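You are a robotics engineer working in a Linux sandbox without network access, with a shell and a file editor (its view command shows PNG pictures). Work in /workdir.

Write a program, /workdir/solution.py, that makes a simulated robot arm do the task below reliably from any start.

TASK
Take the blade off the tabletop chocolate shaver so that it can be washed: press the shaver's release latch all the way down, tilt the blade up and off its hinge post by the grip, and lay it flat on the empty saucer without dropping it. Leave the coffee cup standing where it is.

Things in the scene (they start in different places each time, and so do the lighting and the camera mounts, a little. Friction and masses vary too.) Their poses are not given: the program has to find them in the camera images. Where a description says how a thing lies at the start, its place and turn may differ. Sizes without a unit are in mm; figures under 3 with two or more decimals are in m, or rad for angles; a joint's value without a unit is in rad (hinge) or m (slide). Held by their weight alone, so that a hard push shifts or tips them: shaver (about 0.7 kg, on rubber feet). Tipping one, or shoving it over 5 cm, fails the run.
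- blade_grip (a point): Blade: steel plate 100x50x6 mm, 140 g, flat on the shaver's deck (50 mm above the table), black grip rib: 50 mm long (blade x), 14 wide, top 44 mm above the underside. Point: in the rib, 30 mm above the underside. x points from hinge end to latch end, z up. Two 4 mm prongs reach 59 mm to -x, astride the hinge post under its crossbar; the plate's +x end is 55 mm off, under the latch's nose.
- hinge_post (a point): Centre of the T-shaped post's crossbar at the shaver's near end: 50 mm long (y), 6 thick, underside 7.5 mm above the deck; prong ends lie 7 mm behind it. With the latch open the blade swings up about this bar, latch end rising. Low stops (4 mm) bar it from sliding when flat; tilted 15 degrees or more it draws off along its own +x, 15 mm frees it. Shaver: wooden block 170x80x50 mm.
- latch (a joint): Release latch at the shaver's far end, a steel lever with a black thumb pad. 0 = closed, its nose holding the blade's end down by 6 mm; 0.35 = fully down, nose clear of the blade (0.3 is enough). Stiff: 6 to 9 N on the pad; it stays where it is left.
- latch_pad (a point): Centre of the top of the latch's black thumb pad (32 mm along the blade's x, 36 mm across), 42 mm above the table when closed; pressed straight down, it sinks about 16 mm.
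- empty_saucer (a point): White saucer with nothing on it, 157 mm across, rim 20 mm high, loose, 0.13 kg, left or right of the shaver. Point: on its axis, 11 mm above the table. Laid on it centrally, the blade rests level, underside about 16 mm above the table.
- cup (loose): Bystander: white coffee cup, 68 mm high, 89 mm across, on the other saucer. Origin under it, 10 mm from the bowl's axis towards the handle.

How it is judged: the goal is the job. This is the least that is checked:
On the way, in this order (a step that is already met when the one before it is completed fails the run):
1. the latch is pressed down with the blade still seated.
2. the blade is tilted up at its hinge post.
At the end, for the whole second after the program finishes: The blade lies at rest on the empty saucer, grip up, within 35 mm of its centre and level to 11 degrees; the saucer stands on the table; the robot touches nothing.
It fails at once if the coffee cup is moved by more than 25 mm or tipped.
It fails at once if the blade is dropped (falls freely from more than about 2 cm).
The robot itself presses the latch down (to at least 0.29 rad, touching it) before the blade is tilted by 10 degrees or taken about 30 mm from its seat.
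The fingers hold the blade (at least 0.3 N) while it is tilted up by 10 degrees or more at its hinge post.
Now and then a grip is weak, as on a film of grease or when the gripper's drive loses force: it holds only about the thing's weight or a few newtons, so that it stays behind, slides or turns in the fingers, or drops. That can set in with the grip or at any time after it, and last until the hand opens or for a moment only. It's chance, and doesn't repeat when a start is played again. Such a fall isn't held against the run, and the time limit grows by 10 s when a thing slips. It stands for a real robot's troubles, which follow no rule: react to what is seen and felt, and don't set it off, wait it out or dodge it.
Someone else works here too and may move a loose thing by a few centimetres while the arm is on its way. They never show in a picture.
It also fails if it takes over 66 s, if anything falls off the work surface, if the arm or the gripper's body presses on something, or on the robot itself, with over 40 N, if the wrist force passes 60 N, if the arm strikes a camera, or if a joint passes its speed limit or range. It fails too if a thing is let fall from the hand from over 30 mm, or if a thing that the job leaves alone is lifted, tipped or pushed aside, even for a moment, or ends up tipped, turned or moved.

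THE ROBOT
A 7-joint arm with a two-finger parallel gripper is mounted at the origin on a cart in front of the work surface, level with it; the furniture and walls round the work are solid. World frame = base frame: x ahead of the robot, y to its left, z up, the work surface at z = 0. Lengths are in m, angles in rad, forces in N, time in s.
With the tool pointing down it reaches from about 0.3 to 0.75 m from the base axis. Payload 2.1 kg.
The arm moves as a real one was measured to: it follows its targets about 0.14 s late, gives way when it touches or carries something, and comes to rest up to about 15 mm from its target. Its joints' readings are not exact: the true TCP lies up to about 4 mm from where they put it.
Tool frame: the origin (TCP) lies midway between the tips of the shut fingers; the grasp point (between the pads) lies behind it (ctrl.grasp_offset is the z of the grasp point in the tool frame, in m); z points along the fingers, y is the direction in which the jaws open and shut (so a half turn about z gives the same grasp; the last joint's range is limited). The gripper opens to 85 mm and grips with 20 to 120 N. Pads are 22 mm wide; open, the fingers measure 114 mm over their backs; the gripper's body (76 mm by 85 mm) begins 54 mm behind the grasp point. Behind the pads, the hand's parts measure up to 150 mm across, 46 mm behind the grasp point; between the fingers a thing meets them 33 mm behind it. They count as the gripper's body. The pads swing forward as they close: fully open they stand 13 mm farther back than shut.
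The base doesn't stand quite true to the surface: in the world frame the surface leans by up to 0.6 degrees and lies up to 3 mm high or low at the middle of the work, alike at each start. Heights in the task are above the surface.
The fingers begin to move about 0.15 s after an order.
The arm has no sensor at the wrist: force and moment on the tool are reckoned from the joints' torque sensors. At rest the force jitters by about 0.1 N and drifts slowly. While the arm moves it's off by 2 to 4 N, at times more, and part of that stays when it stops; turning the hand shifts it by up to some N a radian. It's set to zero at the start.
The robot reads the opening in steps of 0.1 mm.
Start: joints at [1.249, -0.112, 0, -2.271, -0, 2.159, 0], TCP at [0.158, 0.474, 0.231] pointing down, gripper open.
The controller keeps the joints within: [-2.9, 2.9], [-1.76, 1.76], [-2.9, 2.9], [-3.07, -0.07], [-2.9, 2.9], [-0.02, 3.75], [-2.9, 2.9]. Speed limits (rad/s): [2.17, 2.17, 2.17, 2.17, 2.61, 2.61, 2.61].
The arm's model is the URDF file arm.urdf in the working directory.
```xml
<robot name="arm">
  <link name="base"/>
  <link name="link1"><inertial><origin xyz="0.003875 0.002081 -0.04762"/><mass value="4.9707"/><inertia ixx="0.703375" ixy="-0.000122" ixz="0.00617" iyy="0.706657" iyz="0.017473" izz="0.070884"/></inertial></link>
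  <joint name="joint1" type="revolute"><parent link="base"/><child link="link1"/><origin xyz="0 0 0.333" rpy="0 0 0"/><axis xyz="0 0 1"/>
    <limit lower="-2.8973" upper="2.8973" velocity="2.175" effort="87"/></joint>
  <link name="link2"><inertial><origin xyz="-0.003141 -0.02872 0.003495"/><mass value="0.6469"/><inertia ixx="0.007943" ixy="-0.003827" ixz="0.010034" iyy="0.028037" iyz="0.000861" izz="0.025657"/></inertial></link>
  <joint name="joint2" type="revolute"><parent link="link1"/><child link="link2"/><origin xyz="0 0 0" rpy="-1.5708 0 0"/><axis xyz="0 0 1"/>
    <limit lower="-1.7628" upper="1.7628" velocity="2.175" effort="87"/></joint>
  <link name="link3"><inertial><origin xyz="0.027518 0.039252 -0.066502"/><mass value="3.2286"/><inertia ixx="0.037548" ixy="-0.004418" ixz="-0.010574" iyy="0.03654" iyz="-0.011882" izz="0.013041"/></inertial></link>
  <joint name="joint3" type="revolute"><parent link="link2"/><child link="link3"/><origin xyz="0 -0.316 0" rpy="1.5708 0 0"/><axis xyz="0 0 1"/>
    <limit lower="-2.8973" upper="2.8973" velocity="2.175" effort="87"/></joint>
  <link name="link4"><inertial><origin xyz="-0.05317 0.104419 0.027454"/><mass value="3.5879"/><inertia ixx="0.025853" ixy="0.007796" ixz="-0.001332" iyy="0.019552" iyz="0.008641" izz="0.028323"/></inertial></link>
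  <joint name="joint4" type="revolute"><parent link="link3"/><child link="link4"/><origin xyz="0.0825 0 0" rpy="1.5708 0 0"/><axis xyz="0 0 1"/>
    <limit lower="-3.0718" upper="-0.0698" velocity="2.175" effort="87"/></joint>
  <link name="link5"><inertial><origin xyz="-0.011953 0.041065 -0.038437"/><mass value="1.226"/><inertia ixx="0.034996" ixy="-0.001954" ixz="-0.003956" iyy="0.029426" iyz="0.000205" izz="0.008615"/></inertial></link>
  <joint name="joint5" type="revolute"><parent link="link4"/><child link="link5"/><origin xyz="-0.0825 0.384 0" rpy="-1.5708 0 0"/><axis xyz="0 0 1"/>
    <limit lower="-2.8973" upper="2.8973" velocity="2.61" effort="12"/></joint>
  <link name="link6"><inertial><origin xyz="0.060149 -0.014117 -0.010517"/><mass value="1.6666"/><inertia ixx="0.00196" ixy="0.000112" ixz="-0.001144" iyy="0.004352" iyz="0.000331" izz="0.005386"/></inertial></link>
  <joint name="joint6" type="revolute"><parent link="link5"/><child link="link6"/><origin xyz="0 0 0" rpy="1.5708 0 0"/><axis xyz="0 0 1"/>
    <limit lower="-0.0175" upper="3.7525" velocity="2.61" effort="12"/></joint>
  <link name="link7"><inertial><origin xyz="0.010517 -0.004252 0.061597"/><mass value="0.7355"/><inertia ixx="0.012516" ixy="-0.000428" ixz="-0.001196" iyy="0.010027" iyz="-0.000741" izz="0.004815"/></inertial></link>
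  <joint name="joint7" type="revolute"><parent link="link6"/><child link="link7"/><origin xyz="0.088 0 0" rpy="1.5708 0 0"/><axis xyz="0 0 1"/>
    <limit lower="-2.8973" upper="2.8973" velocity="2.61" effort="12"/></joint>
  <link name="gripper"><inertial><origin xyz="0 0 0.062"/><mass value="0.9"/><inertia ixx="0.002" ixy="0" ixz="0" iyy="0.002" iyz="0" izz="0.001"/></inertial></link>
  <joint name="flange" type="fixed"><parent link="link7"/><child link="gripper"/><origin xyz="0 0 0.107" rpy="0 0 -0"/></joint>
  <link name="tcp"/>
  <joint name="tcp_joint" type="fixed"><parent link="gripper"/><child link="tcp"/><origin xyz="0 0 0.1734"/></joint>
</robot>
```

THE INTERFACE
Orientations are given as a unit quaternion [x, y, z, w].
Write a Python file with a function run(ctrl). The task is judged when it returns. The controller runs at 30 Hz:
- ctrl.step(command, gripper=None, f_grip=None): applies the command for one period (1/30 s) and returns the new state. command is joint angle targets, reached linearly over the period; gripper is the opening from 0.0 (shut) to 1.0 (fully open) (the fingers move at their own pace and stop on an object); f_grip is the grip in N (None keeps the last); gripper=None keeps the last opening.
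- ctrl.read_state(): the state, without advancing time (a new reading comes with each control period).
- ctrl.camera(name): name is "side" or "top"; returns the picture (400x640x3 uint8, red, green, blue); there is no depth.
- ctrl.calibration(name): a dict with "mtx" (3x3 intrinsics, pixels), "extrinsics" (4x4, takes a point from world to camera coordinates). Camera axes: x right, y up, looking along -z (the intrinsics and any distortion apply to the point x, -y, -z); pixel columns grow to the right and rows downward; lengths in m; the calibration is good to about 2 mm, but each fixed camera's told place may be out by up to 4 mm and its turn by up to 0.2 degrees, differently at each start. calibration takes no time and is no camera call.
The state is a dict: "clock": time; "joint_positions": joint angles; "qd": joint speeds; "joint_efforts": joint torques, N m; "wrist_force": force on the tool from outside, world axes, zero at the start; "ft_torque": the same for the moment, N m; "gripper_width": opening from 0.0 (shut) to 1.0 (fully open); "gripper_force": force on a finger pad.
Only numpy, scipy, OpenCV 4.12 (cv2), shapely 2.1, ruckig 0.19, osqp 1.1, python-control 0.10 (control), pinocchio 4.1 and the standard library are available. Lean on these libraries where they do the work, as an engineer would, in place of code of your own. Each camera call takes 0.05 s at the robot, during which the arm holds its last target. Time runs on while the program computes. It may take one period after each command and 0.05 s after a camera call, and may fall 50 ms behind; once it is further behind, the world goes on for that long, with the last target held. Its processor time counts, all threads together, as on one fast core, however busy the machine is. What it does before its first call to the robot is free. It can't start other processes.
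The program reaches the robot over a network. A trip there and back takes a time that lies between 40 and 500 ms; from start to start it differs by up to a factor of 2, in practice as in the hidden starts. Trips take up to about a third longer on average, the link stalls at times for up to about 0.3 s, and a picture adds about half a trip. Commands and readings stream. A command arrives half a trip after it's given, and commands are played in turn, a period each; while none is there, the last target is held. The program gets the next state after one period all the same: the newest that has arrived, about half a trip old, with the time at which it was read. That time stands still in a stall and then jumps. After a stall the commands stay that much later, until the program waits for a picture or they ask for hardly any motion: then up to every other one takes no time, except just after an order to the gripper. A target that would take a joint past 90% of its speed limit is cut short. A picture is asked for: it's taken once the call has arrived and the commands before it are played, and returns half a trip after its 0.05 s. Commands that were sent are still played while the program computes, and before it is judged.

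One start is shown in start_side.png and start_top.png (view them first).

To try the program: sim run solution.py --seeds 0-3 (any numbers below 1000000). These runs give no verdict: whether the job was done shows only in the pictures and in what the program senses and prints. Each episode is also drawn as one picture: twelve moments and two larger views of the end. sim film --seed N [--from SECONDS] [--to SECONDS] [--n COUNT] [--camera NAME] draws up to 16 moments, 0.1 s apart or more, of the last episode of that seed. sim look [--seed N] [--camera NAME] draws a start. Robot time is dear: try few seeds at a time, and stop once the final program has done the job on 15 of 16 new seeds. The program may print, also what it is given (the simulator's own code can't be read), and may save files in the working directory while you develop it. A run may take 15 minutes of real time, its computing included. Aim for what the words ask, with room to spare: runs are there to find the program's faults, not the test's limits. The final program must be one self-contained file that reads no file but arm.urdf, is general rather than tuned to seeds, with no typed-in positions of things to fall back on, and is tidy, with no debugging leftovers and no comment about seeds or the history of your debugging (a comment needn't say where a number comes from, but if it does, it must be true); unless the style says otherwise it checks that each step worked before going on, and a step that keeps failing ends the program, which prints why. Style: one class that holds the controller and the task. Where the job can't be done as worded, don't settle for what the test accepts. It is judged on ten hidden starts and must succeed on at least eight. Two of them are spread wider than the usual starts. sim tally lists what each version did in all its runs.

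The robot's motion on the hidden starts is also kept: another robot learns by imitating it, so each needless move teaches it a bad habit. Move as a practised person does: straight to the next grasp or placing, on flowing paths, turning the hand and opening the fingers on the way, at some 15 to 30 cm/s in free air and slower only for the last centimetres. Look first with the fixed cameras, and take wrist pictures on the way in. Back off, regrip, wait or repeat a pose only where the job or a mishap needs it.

View /workdir/start_side.png

View /workdir/start_top.png

```bash
cd /workdir; ls -la; sim --help; sim run --help; sim look --help; sim film --help; nproc; python3 -V; python3 -c "import matplotlib, PIL"
```

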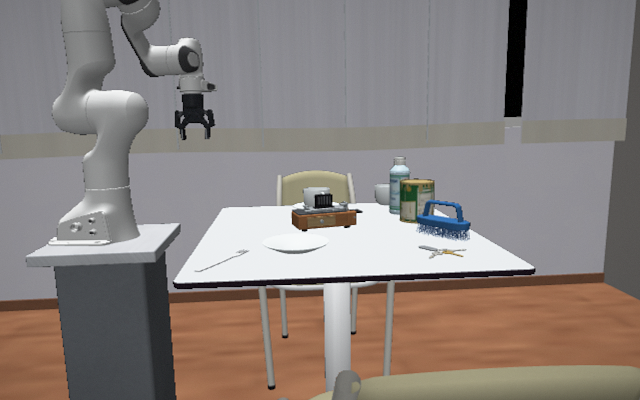

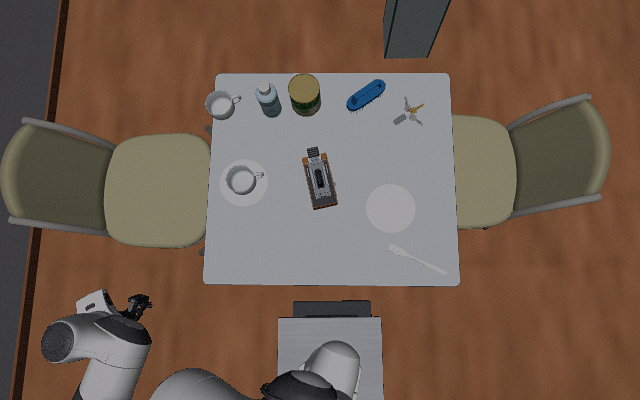

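```text
total 720
drwxr-xr-x  3 agent agent   4096 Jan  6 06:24 .
drwxr-xr-x 23 root  root    4096 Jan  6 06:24 ..
-rw-r--r--  1 agent agent   3563 Jan  1  1970 arm.urdf
drwxr-xr-x  2 agent agent   4096 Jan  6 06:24 pics
-rw-r--r--  1 agent agent 314437 Jan  1  1970 start_side.png
-rw-r--r--  1 agent agent 404954 Jan  1  1970 start_top.png
usage: sim [-h] {run,look,film,tally} ...

positional arguments:
  {run,look,film,tally}

options:
  -h, --help            show this help message and exit
usage: sim run [-h] [--seeds SEEDS] [--film] program

positional arguments:
  program

options:
  -h, --help     show this help message and exit
  --seeds SEEDS
  --film
usage: sim look [-h] [--seed SEED] [--camera CAMERA]

options:
  -h, --help       show this help message and exit
  --seed SEED
  --camera CAMERA
usage: sim film [-h] [--seed SEED] [--from START] [--to STOP] [--n N]
                [--camera CAMERA]

options:
  -h, --help       show this help message and exit
  --seed SEED
  --from START
  --to STOP
  --n N
  --camera CAMERA
4
Python 3.13.15
```

```bash
cd /workdir; sim look --seed 1; sim look --seed 2 --camera top; ls -la pics; sim tally; python3 -c "
import cv2
for n,(x,y) in dict(top=(320,180),side=(325,212)).items():
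    im=cv2.imread(f'start_{n}.png'); print(im.shape)
    cv2.imwrite(f'/tmp/z_{n}.png',cv2.resize(im[y-45:y+45,x-55:x+55],None,fx=9,fy=9,interpolation=cv2.INTER_CUBIC))
"
```

View /tmp/z_top.png

View /tmp/z_side.png

```text
picture: /workdir/pics/look_1.png
picture: /workdir/pics/look_2.png
total 712
drwxr-xr-x 2 agent agent   4096 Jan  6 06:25 .
drwxr-xr-x 4 agent agent   4096 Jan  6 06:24 ..
-rw-r--r-- 1 agent agent 312422 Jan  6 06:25 look_1.png
-rw-r--r-- 1 agent agent 403727 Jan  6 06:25 look_2.png
no runs yet
(400, 640, 3)
(400, 640, 3)
```

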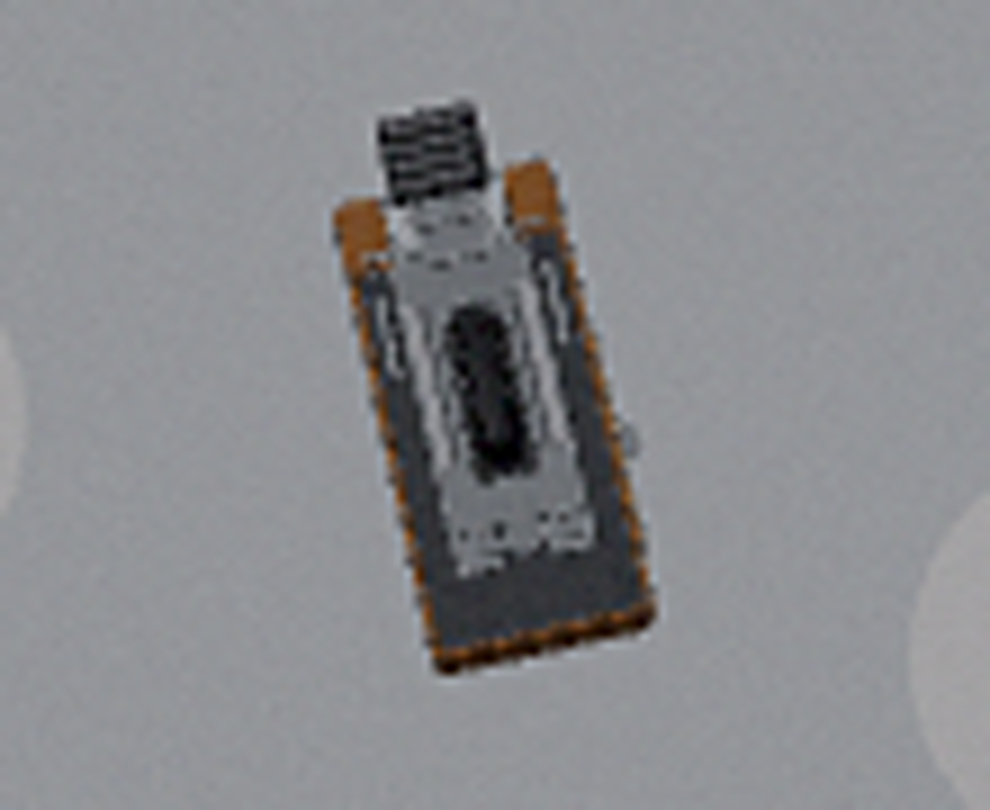

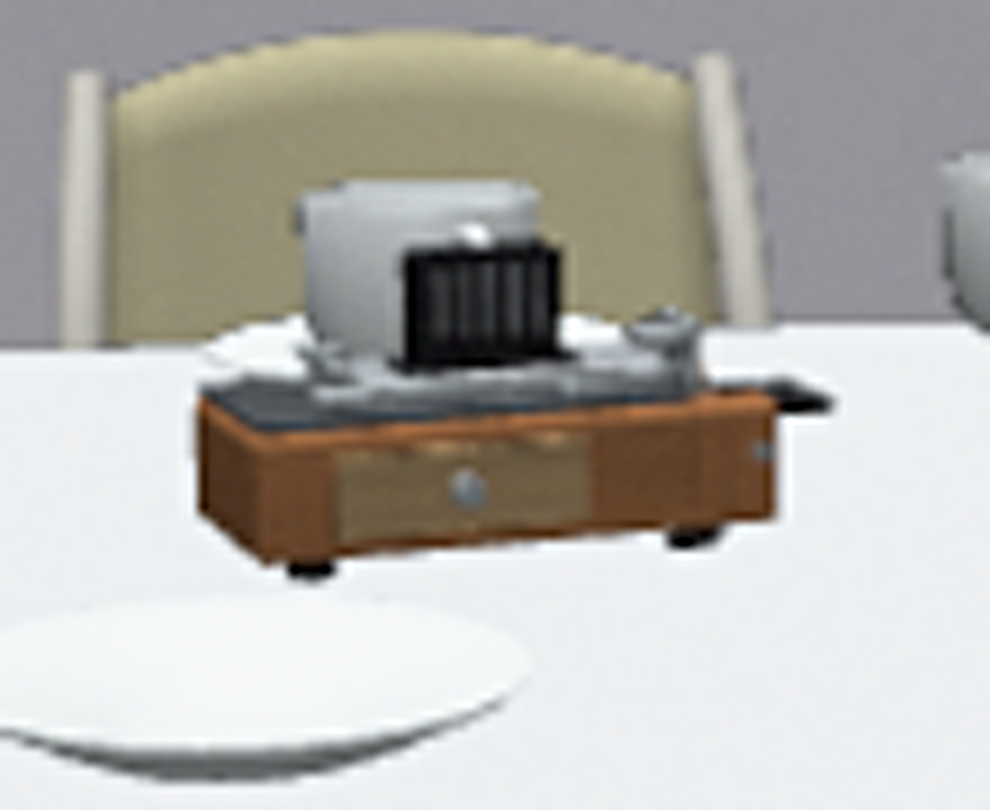

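```bash
cd /workdir; mkdir -p data; cat > capture.py <<'E'
import numpy as np, pickle, os, time
def run(ctrl):
    d={}
    s=ctrl.read_state(); print(s, ctrl.grasp_offset)
    for n in ("top","side"):
        d[n]=ctrl.camera(n); d[n+"_cal"]=ctrl.calibration(n); print(ctrl.read_state()["clock"])
    d["top2"]=ctrl.camera("top")
    print(d["top_cal"],d["side_cal"])
    k=len(os.listdir("data"))
    pickle.dump(d,open(f"data/c{k}_{os.getpid()}.pkl","wb"))
E
time sim run capture.py --seeds 0-1; ls data pics
```

```text
seed 0: ran (1.76 s)
  peaks (forces smoothed over 0.04 s; joint_speed as a share of its limit): {'wrist_N': 0.06, 'joint_speed': 0.0}
  printed:
    {'clock': 0.0, 'joint_positions': array([ 1.24899482e+00, -1.11059561e-01, -1.00316618e-03, -2.27019481e+00,
           -2.62389813e-07,  2.15912052e+00,  9.82470784e-06]), 'qd': array([-0.00250733, -0.00108967, -0.00198414, -0.00013574,  0.00126661,
            0.00399265,  0.00026722]), 'joint_efforts': array([-6.32227491e-02, -2.64527386e+01, -1.02803039e-01,  2.24028188e+01,
            5.71148725e-01,  2.45905829e+00, -1.68909888e-02]), 'wrist_force': array([0., 0., 0.]), 'ft_torque': array([-0.00159075, -0.00102896, -0.00239274]), 'gripper_force': 0.0, 'gripper_width': 1.0003747072599531} -0.0187
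    0.1167
    0.275
    {'mtx': array([[431.34128076,   0.        , 326.48188971],
           [  0.        , 431.34128076, 194.57114118],
           [  0.        ,   0.        ,   1.        ]]), 'extrinsics': array([[ 0.00398506, -0.99997484, -0.00586886,  0.00592398],
           [ 0.9810119 ,  0.00277132,  0.19392773, -0.54724766],
           [-0.19390658, -0.00653023,  0.98099826, -1.29132914],
           [ 0.        ,  0.        ,  0.        ,  1.        ]])} {'mtx': array([[483.39758399,   0.        , 312.13732234],
           [  0.        , 483.39758399, 203.80231393],
           [  0.        ,   0.        ,   1.        ]]), 'extrinsics': array([[ 0.9956878 , -0.08920111, -0.02547485, -0.5223027 ],
           [ 0.03917628,  0.15539897,  0.98707466, -0.10496832],
           [-0.08408939, -0.9838162 ,  0.15822342, -1.29642587],
           [ 0.        ,  0.        ,  0.        ,  1.        ]])}
seed 1: ran (1.77 s)
  peaks (forces smoothed over 0.04 s; joint_speed as a share of its limit): {'wrist_N': 0.06, 'joint_speed': 0.0}
  printed:
    {'clock': 0.0, 'joint_positions': array([ 1.24900117e+00, -1.11053734e-01, -1.01203205e-03, -2.27020114e+00,
            1.53347910e-06,  2.15913733e+00, -2.74102837e-06]), 'qd': array([-0.00214144, -0.00016044,  0.00278959,  0.00202884,  0.0015807 ,
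            0.00209339,  0.00098406]), 'joint_efforts': array([-5.99878943e-02, -2.64286682e+01, -9.12315239e-02,  2.24314719e+01,
            5.92590325e-01,  2.46830300e+00, -1.72678664e-02]), 'wrist_force': array([0., 0., 0.]), 'ft_torque': array([ 0.00236118, -0.00540228,  0.00159832]), 'gripper_force': 0.0, 'gripper_width': 1.0003747072599531} -0.0187
    0.125
    0.2833
    {'mtx': array([[431.34128076,   0.        , 326.48188971],
           [  0.        , 431.34128076, 194.57114118],
           [  0.        ,   0.        ,   1.        ]]), 'extrinsics': array([[-1.91056381e-02, -9.99810789e-01, -3.65525935e-03,
            -1.88769880e-03],
           [ 9.85323140e-01, -1.94487950e-02,  1.69587893e-01,
            -5.17006240e-01],
           [-1.69626895e-01, -3.61526720e-04,  9.85508288e-01,
            -1.30113669e+00],
           [ 0.00000000e+00,  0.00000000e+00,  0.00000000e+00,
             1.00000000e+00]])} {'mtx': array([[483.39758399,   0.        , 312.13732234],
           [  0.        , 483.39758399, 203.80231393],
           [  0.        ,   0.        ,   1.        ]]), 'extrinsics': array([[ 0.99709156, -0.07478805, -0.01466856, -0.52410898],
           [ 0.02861193,  0.18894024,  0.98157167, -0.07912763],
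           [-0.07063835, -0.97913652,  0.19053055, -1.30366967],
           [ 0.        ,  0.        ,  0.        ,  1.        ]])}
2 run
data:
c0_992.pkl
c1_991.pkl

pics:
look_1.png
look_2.png

real	0m8.664s
user	0m0.022s
sys	0m0.009s
```

```bash
cd /workdir; sed -i '/print(/d' capture.py; cat > capture.py <<'E'
import numpy as np, pickle, os, time
def run(ctrl):
    d={}
    for n in ("top","side"):
        d[n]=ctrl.camera(n); d[n+"_cal"]=ctrl.calibration(n)
    d["top2"]=ctrl.camera("top")
    f=f"data/c_{int(abs(d['top_cal']['extrinsics'][0,3])*1e7)}.pkl"
    print(f, ctrl.read_state()["clock"])
    pickle.dump(d,open(f,"wb"))
E
rm data/*; sim run capture.py --seeds 0-11 | tee cap.log | grep data/; python3 - <<'E'
import re,os,pickle,cv2,numpy as np
fs=re.findall(r'data/\S+',open('cap.log').read())
for i,f in enumerate(fs): os.rename(f,f'data/s{i}.pkl')
D=[pickle.load(open(f'data/s{i}.pkl','rb')) for i in range(12)]
t=[cv2.resize(d['top'][50:310,180:490,::-1],None,fx=1.5,fy=1.5) for d in D]
cv2.imwrite('/tmp/tops.png',np.vstack([np.hstack(t[i:i+4]) for i in (0,4,8)]))
t=[cv2.resize(d['side'][130:310,160:550,::-1],None,fx=1.5,fy=1.5) for d in D]
cv2.imwrite('/tmp/sides.png',np.vstack([np.hstack(t[i:i+3]) for i in (0,3,6,9)]))
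E
sim tally; ls pics
```

View /tmp/tops.png

View /tmp/sides.png

```text
    data/c_59239.pkl 0.425
    data/c_18876.pkl 0.4417
    data/c_113192.pkl 0.625
    data/c_41741.pkl 0.4667
    data/c_285372.pkl 0.6167
    data/c_128995.pkl 0.45
    data/c_241124.pkl 0.5667
    data/c_215733.pkl 0.5
    data/c_377839.pkl 0.4083
    data/c_326726.pkl 0.5333
    data/c_110237.pkl 0.5333
    data/c_107935.pkl 0.5167
version 1, capture.py: 2 runs, on seeds 0-1; peak wrist force 0 N, highest fall 0 mm, largest shift of a thing to be left alone 0 mm
version 2, capture.py: 12 runs, on seeds 0-11; peak wrist force 0 N, highest fall 0 mm, largest shift of a thing to be left alone 0 mm
The program as it stands hasn't run.
look_1.png
look_2.png
```

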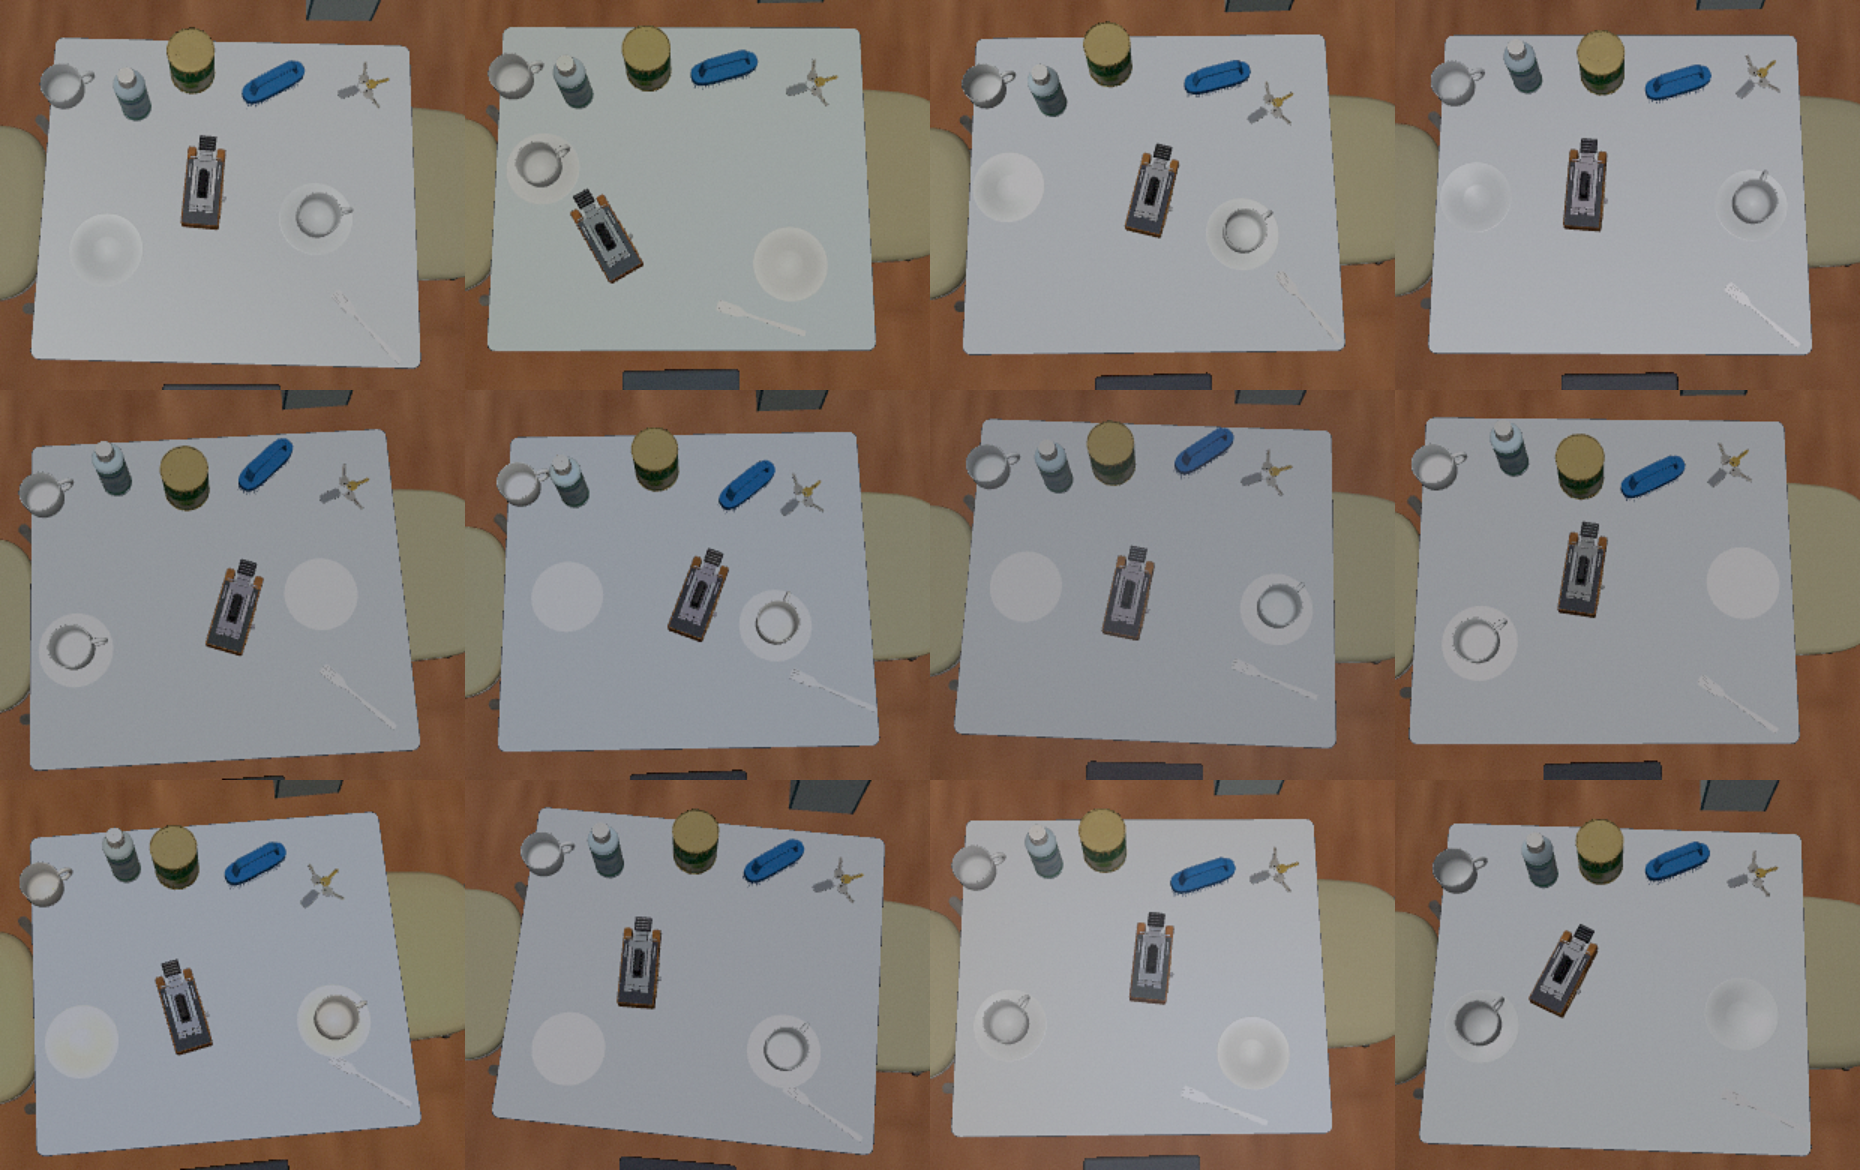

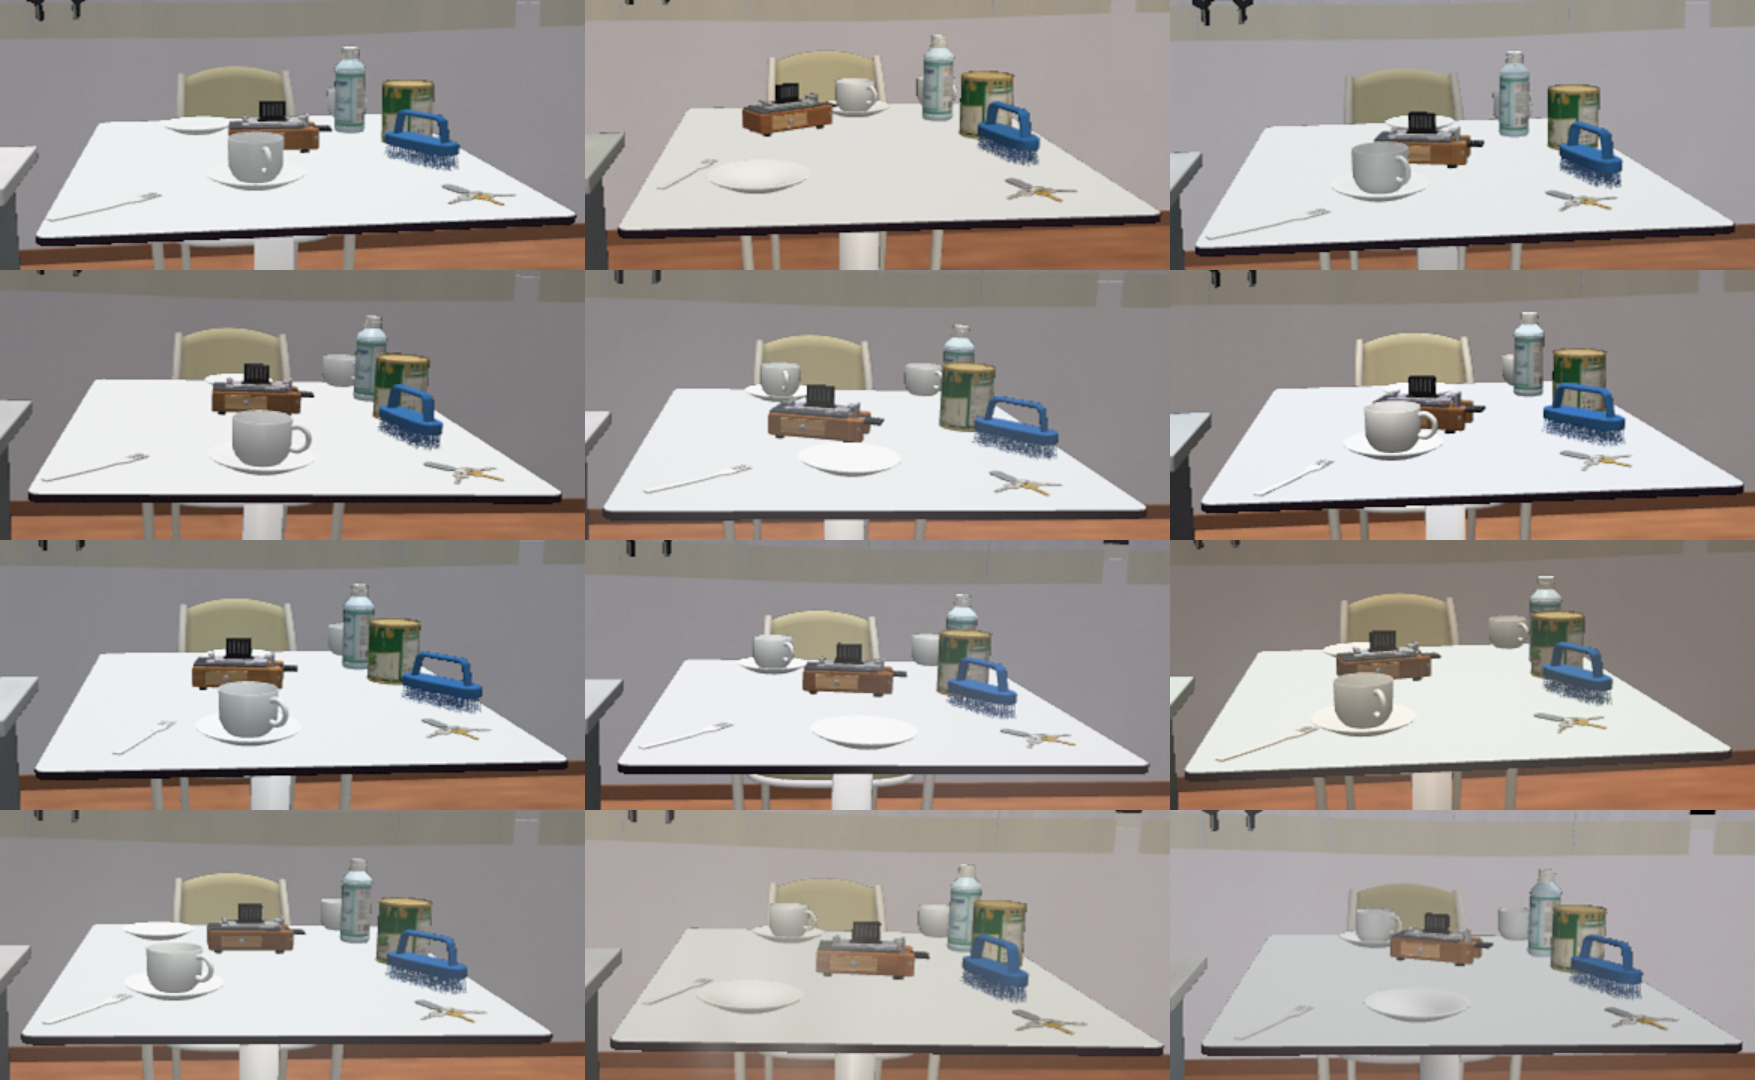

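```bash
cd /workdir; cat > v.py <<'E'
import pickle,cv2,numpy as np
from scipy.optimize import minimize
D=[pickle.load(open(f'data/s{i}.pkl','rb')) for i in range(12)]
def P(c): return c['mtx']@np.diag([1,-1,-1.])@c['extrinsics'][:3]
def rect(im,c,pose,z,xs,ys):
    X,Y=np.meshgrid(xs,ys); cs,sn=np.cos(pose[2]),np.sin(pose[2])
    p=np.stack([pose[0]+cs*X-sn*Y,pose[1]+sn*X+cs*Y,z+0*X,1+0*X],-1)@P(c).T
    return cv2.remap(im,(p[...,0]/p[...,2]).astype('f4'),(p[...,1]/p[...,2]).astype('f4'),cv2.INTER_CUBIC)
if __name__=='__main__':
  out=[];poses=[]
  for d in D:
    print(np.linalg.inv(d['top_cal']['extrinsics'])[:3,3].round(3),np.linalg.inv(d['side_cal']['extrinsics'])[:3,3].round(3), (d['top'].astype(float)-d['top2'])[100:250,250:400].std())
    xs=np.arange(.3,.72,.001);ys=np.arange(-.25,.25,.001)
    r=rect(d['top'],d['top_cal'],(0,0,0),.05,xs,ys).astype(float)
    m=(r[...,2]<.72*np.median(r[...,2])).astype('u1')
    m=cv2.morphologyEx(m,cv2.MORPH_CLOSE,np.ones((9,9)));m=cv2.morphologyEx(m,cv2.MORPH_OPEN,np.ones((15,15)))
    c=max(cv2.findContours(m,0,1)[0],key=cv2.contourArea)
    (cx,cy),(w,h),a=cv2.minAreaRect(c)
    if w<h:a+=90;w,h=h,w
    a=np.radians((a+90)%180-90);poses.append([xs[0]+cx*.001,ys[0]+cy*.001,a]);print(np.round(poses[-1],3),w,h)
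    out.append(rect(d['top'],d['top_cal'],poses[-1],.05,np.arange(-.12,.12,.0004),np.arange(.06,-.06,-.0004))[...,::-1])
  cv2.imwrite('/tmp/r.png',np.vstack([np.hstack(out[i:i+3]) for i in (0,3,6,9)]))
  pickle.dump(poses,open('data/poses.pkl','wb'))
E
python3 v.py
```

View /tmp/r.png

```text
[ 2.860e-01 -1.000e-03  1.373e+00] [ 0.415 -1.306  0.295] 2.3751858957325203
[ 0.622  0.043 -0.079] 196.9679412841797 83.54681396484375
[ 0.289 -0.012  1.37 ] [ 0.433 -1.301  0.318] 2.4129363291216492
[0.488 0.155 0.517] 201.4965362548828 89.09953308105469
[ 0.273 -0.019  1.397] [ 0.437 -1.307  0.313] 2.34258447780764
[ 0.592 -0.015 -0.264] 202.2884521484375 87.21390533447266
[ 0.289 -0.02   1.392] [ 0.415 -1.31   0.309] 2.3353016114072775
[ 0.603  0.058 -0.085] 202.6294403076172 85.23107147216797
[ 0.29  -0.013  1.367] [ 0.423 -1.299  0.319] 2.6332155766346874
[ 0.556 -0.048 -0.35 ] 200.8765106201172 85.9193344116211
[ 0.263 -0.013  1.398] [ 0.446 -1.31   0.302] 2.6189731660413105
[ 0.571 -0.042 -0.393] 202.52481079101562 86.42621612548828
[ 0.272 -0.032  1.394] [ 0.419 -1.314  0.319] 2.41999211344496
[ 0.557  0.031 -0.18 ] 201.5144805908203 85.59669494628906
[ 2.900e-01 -1.000e-03  1.365e+00] [ 0.417 -1.326  0.288] 2.631849558535866
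[ 0.606  0.035 -0.157] 201.9715118408203 85.10356903076172
[ 0.263 -0.005  1.387] [ 0.443 -1.296  0.31 ] 2.574092381453682
[0.534 0.066 0.197] 201.99961853027344 83.349365234375
[ 0.259 -0.019  1.395] [ 0.433 -1.326  0.304] 2.568330464487546
[0.609 0.113 0.   ] 202.0 83.0
[ 0.277 -0.016  1.4  ] [ 0.43  -1.287  0.294] 2.1266124520612593
[ 0.621 -0.033 -0.115] 201.50918579101562 83.79023742675781
[ 0.266 -0.015  1.367] [ 0.42  -1.308  0.298] 2.6189583195644626
[ 0.611  0.098 -0.443] 200.3457489013672 92.2498550415039
```

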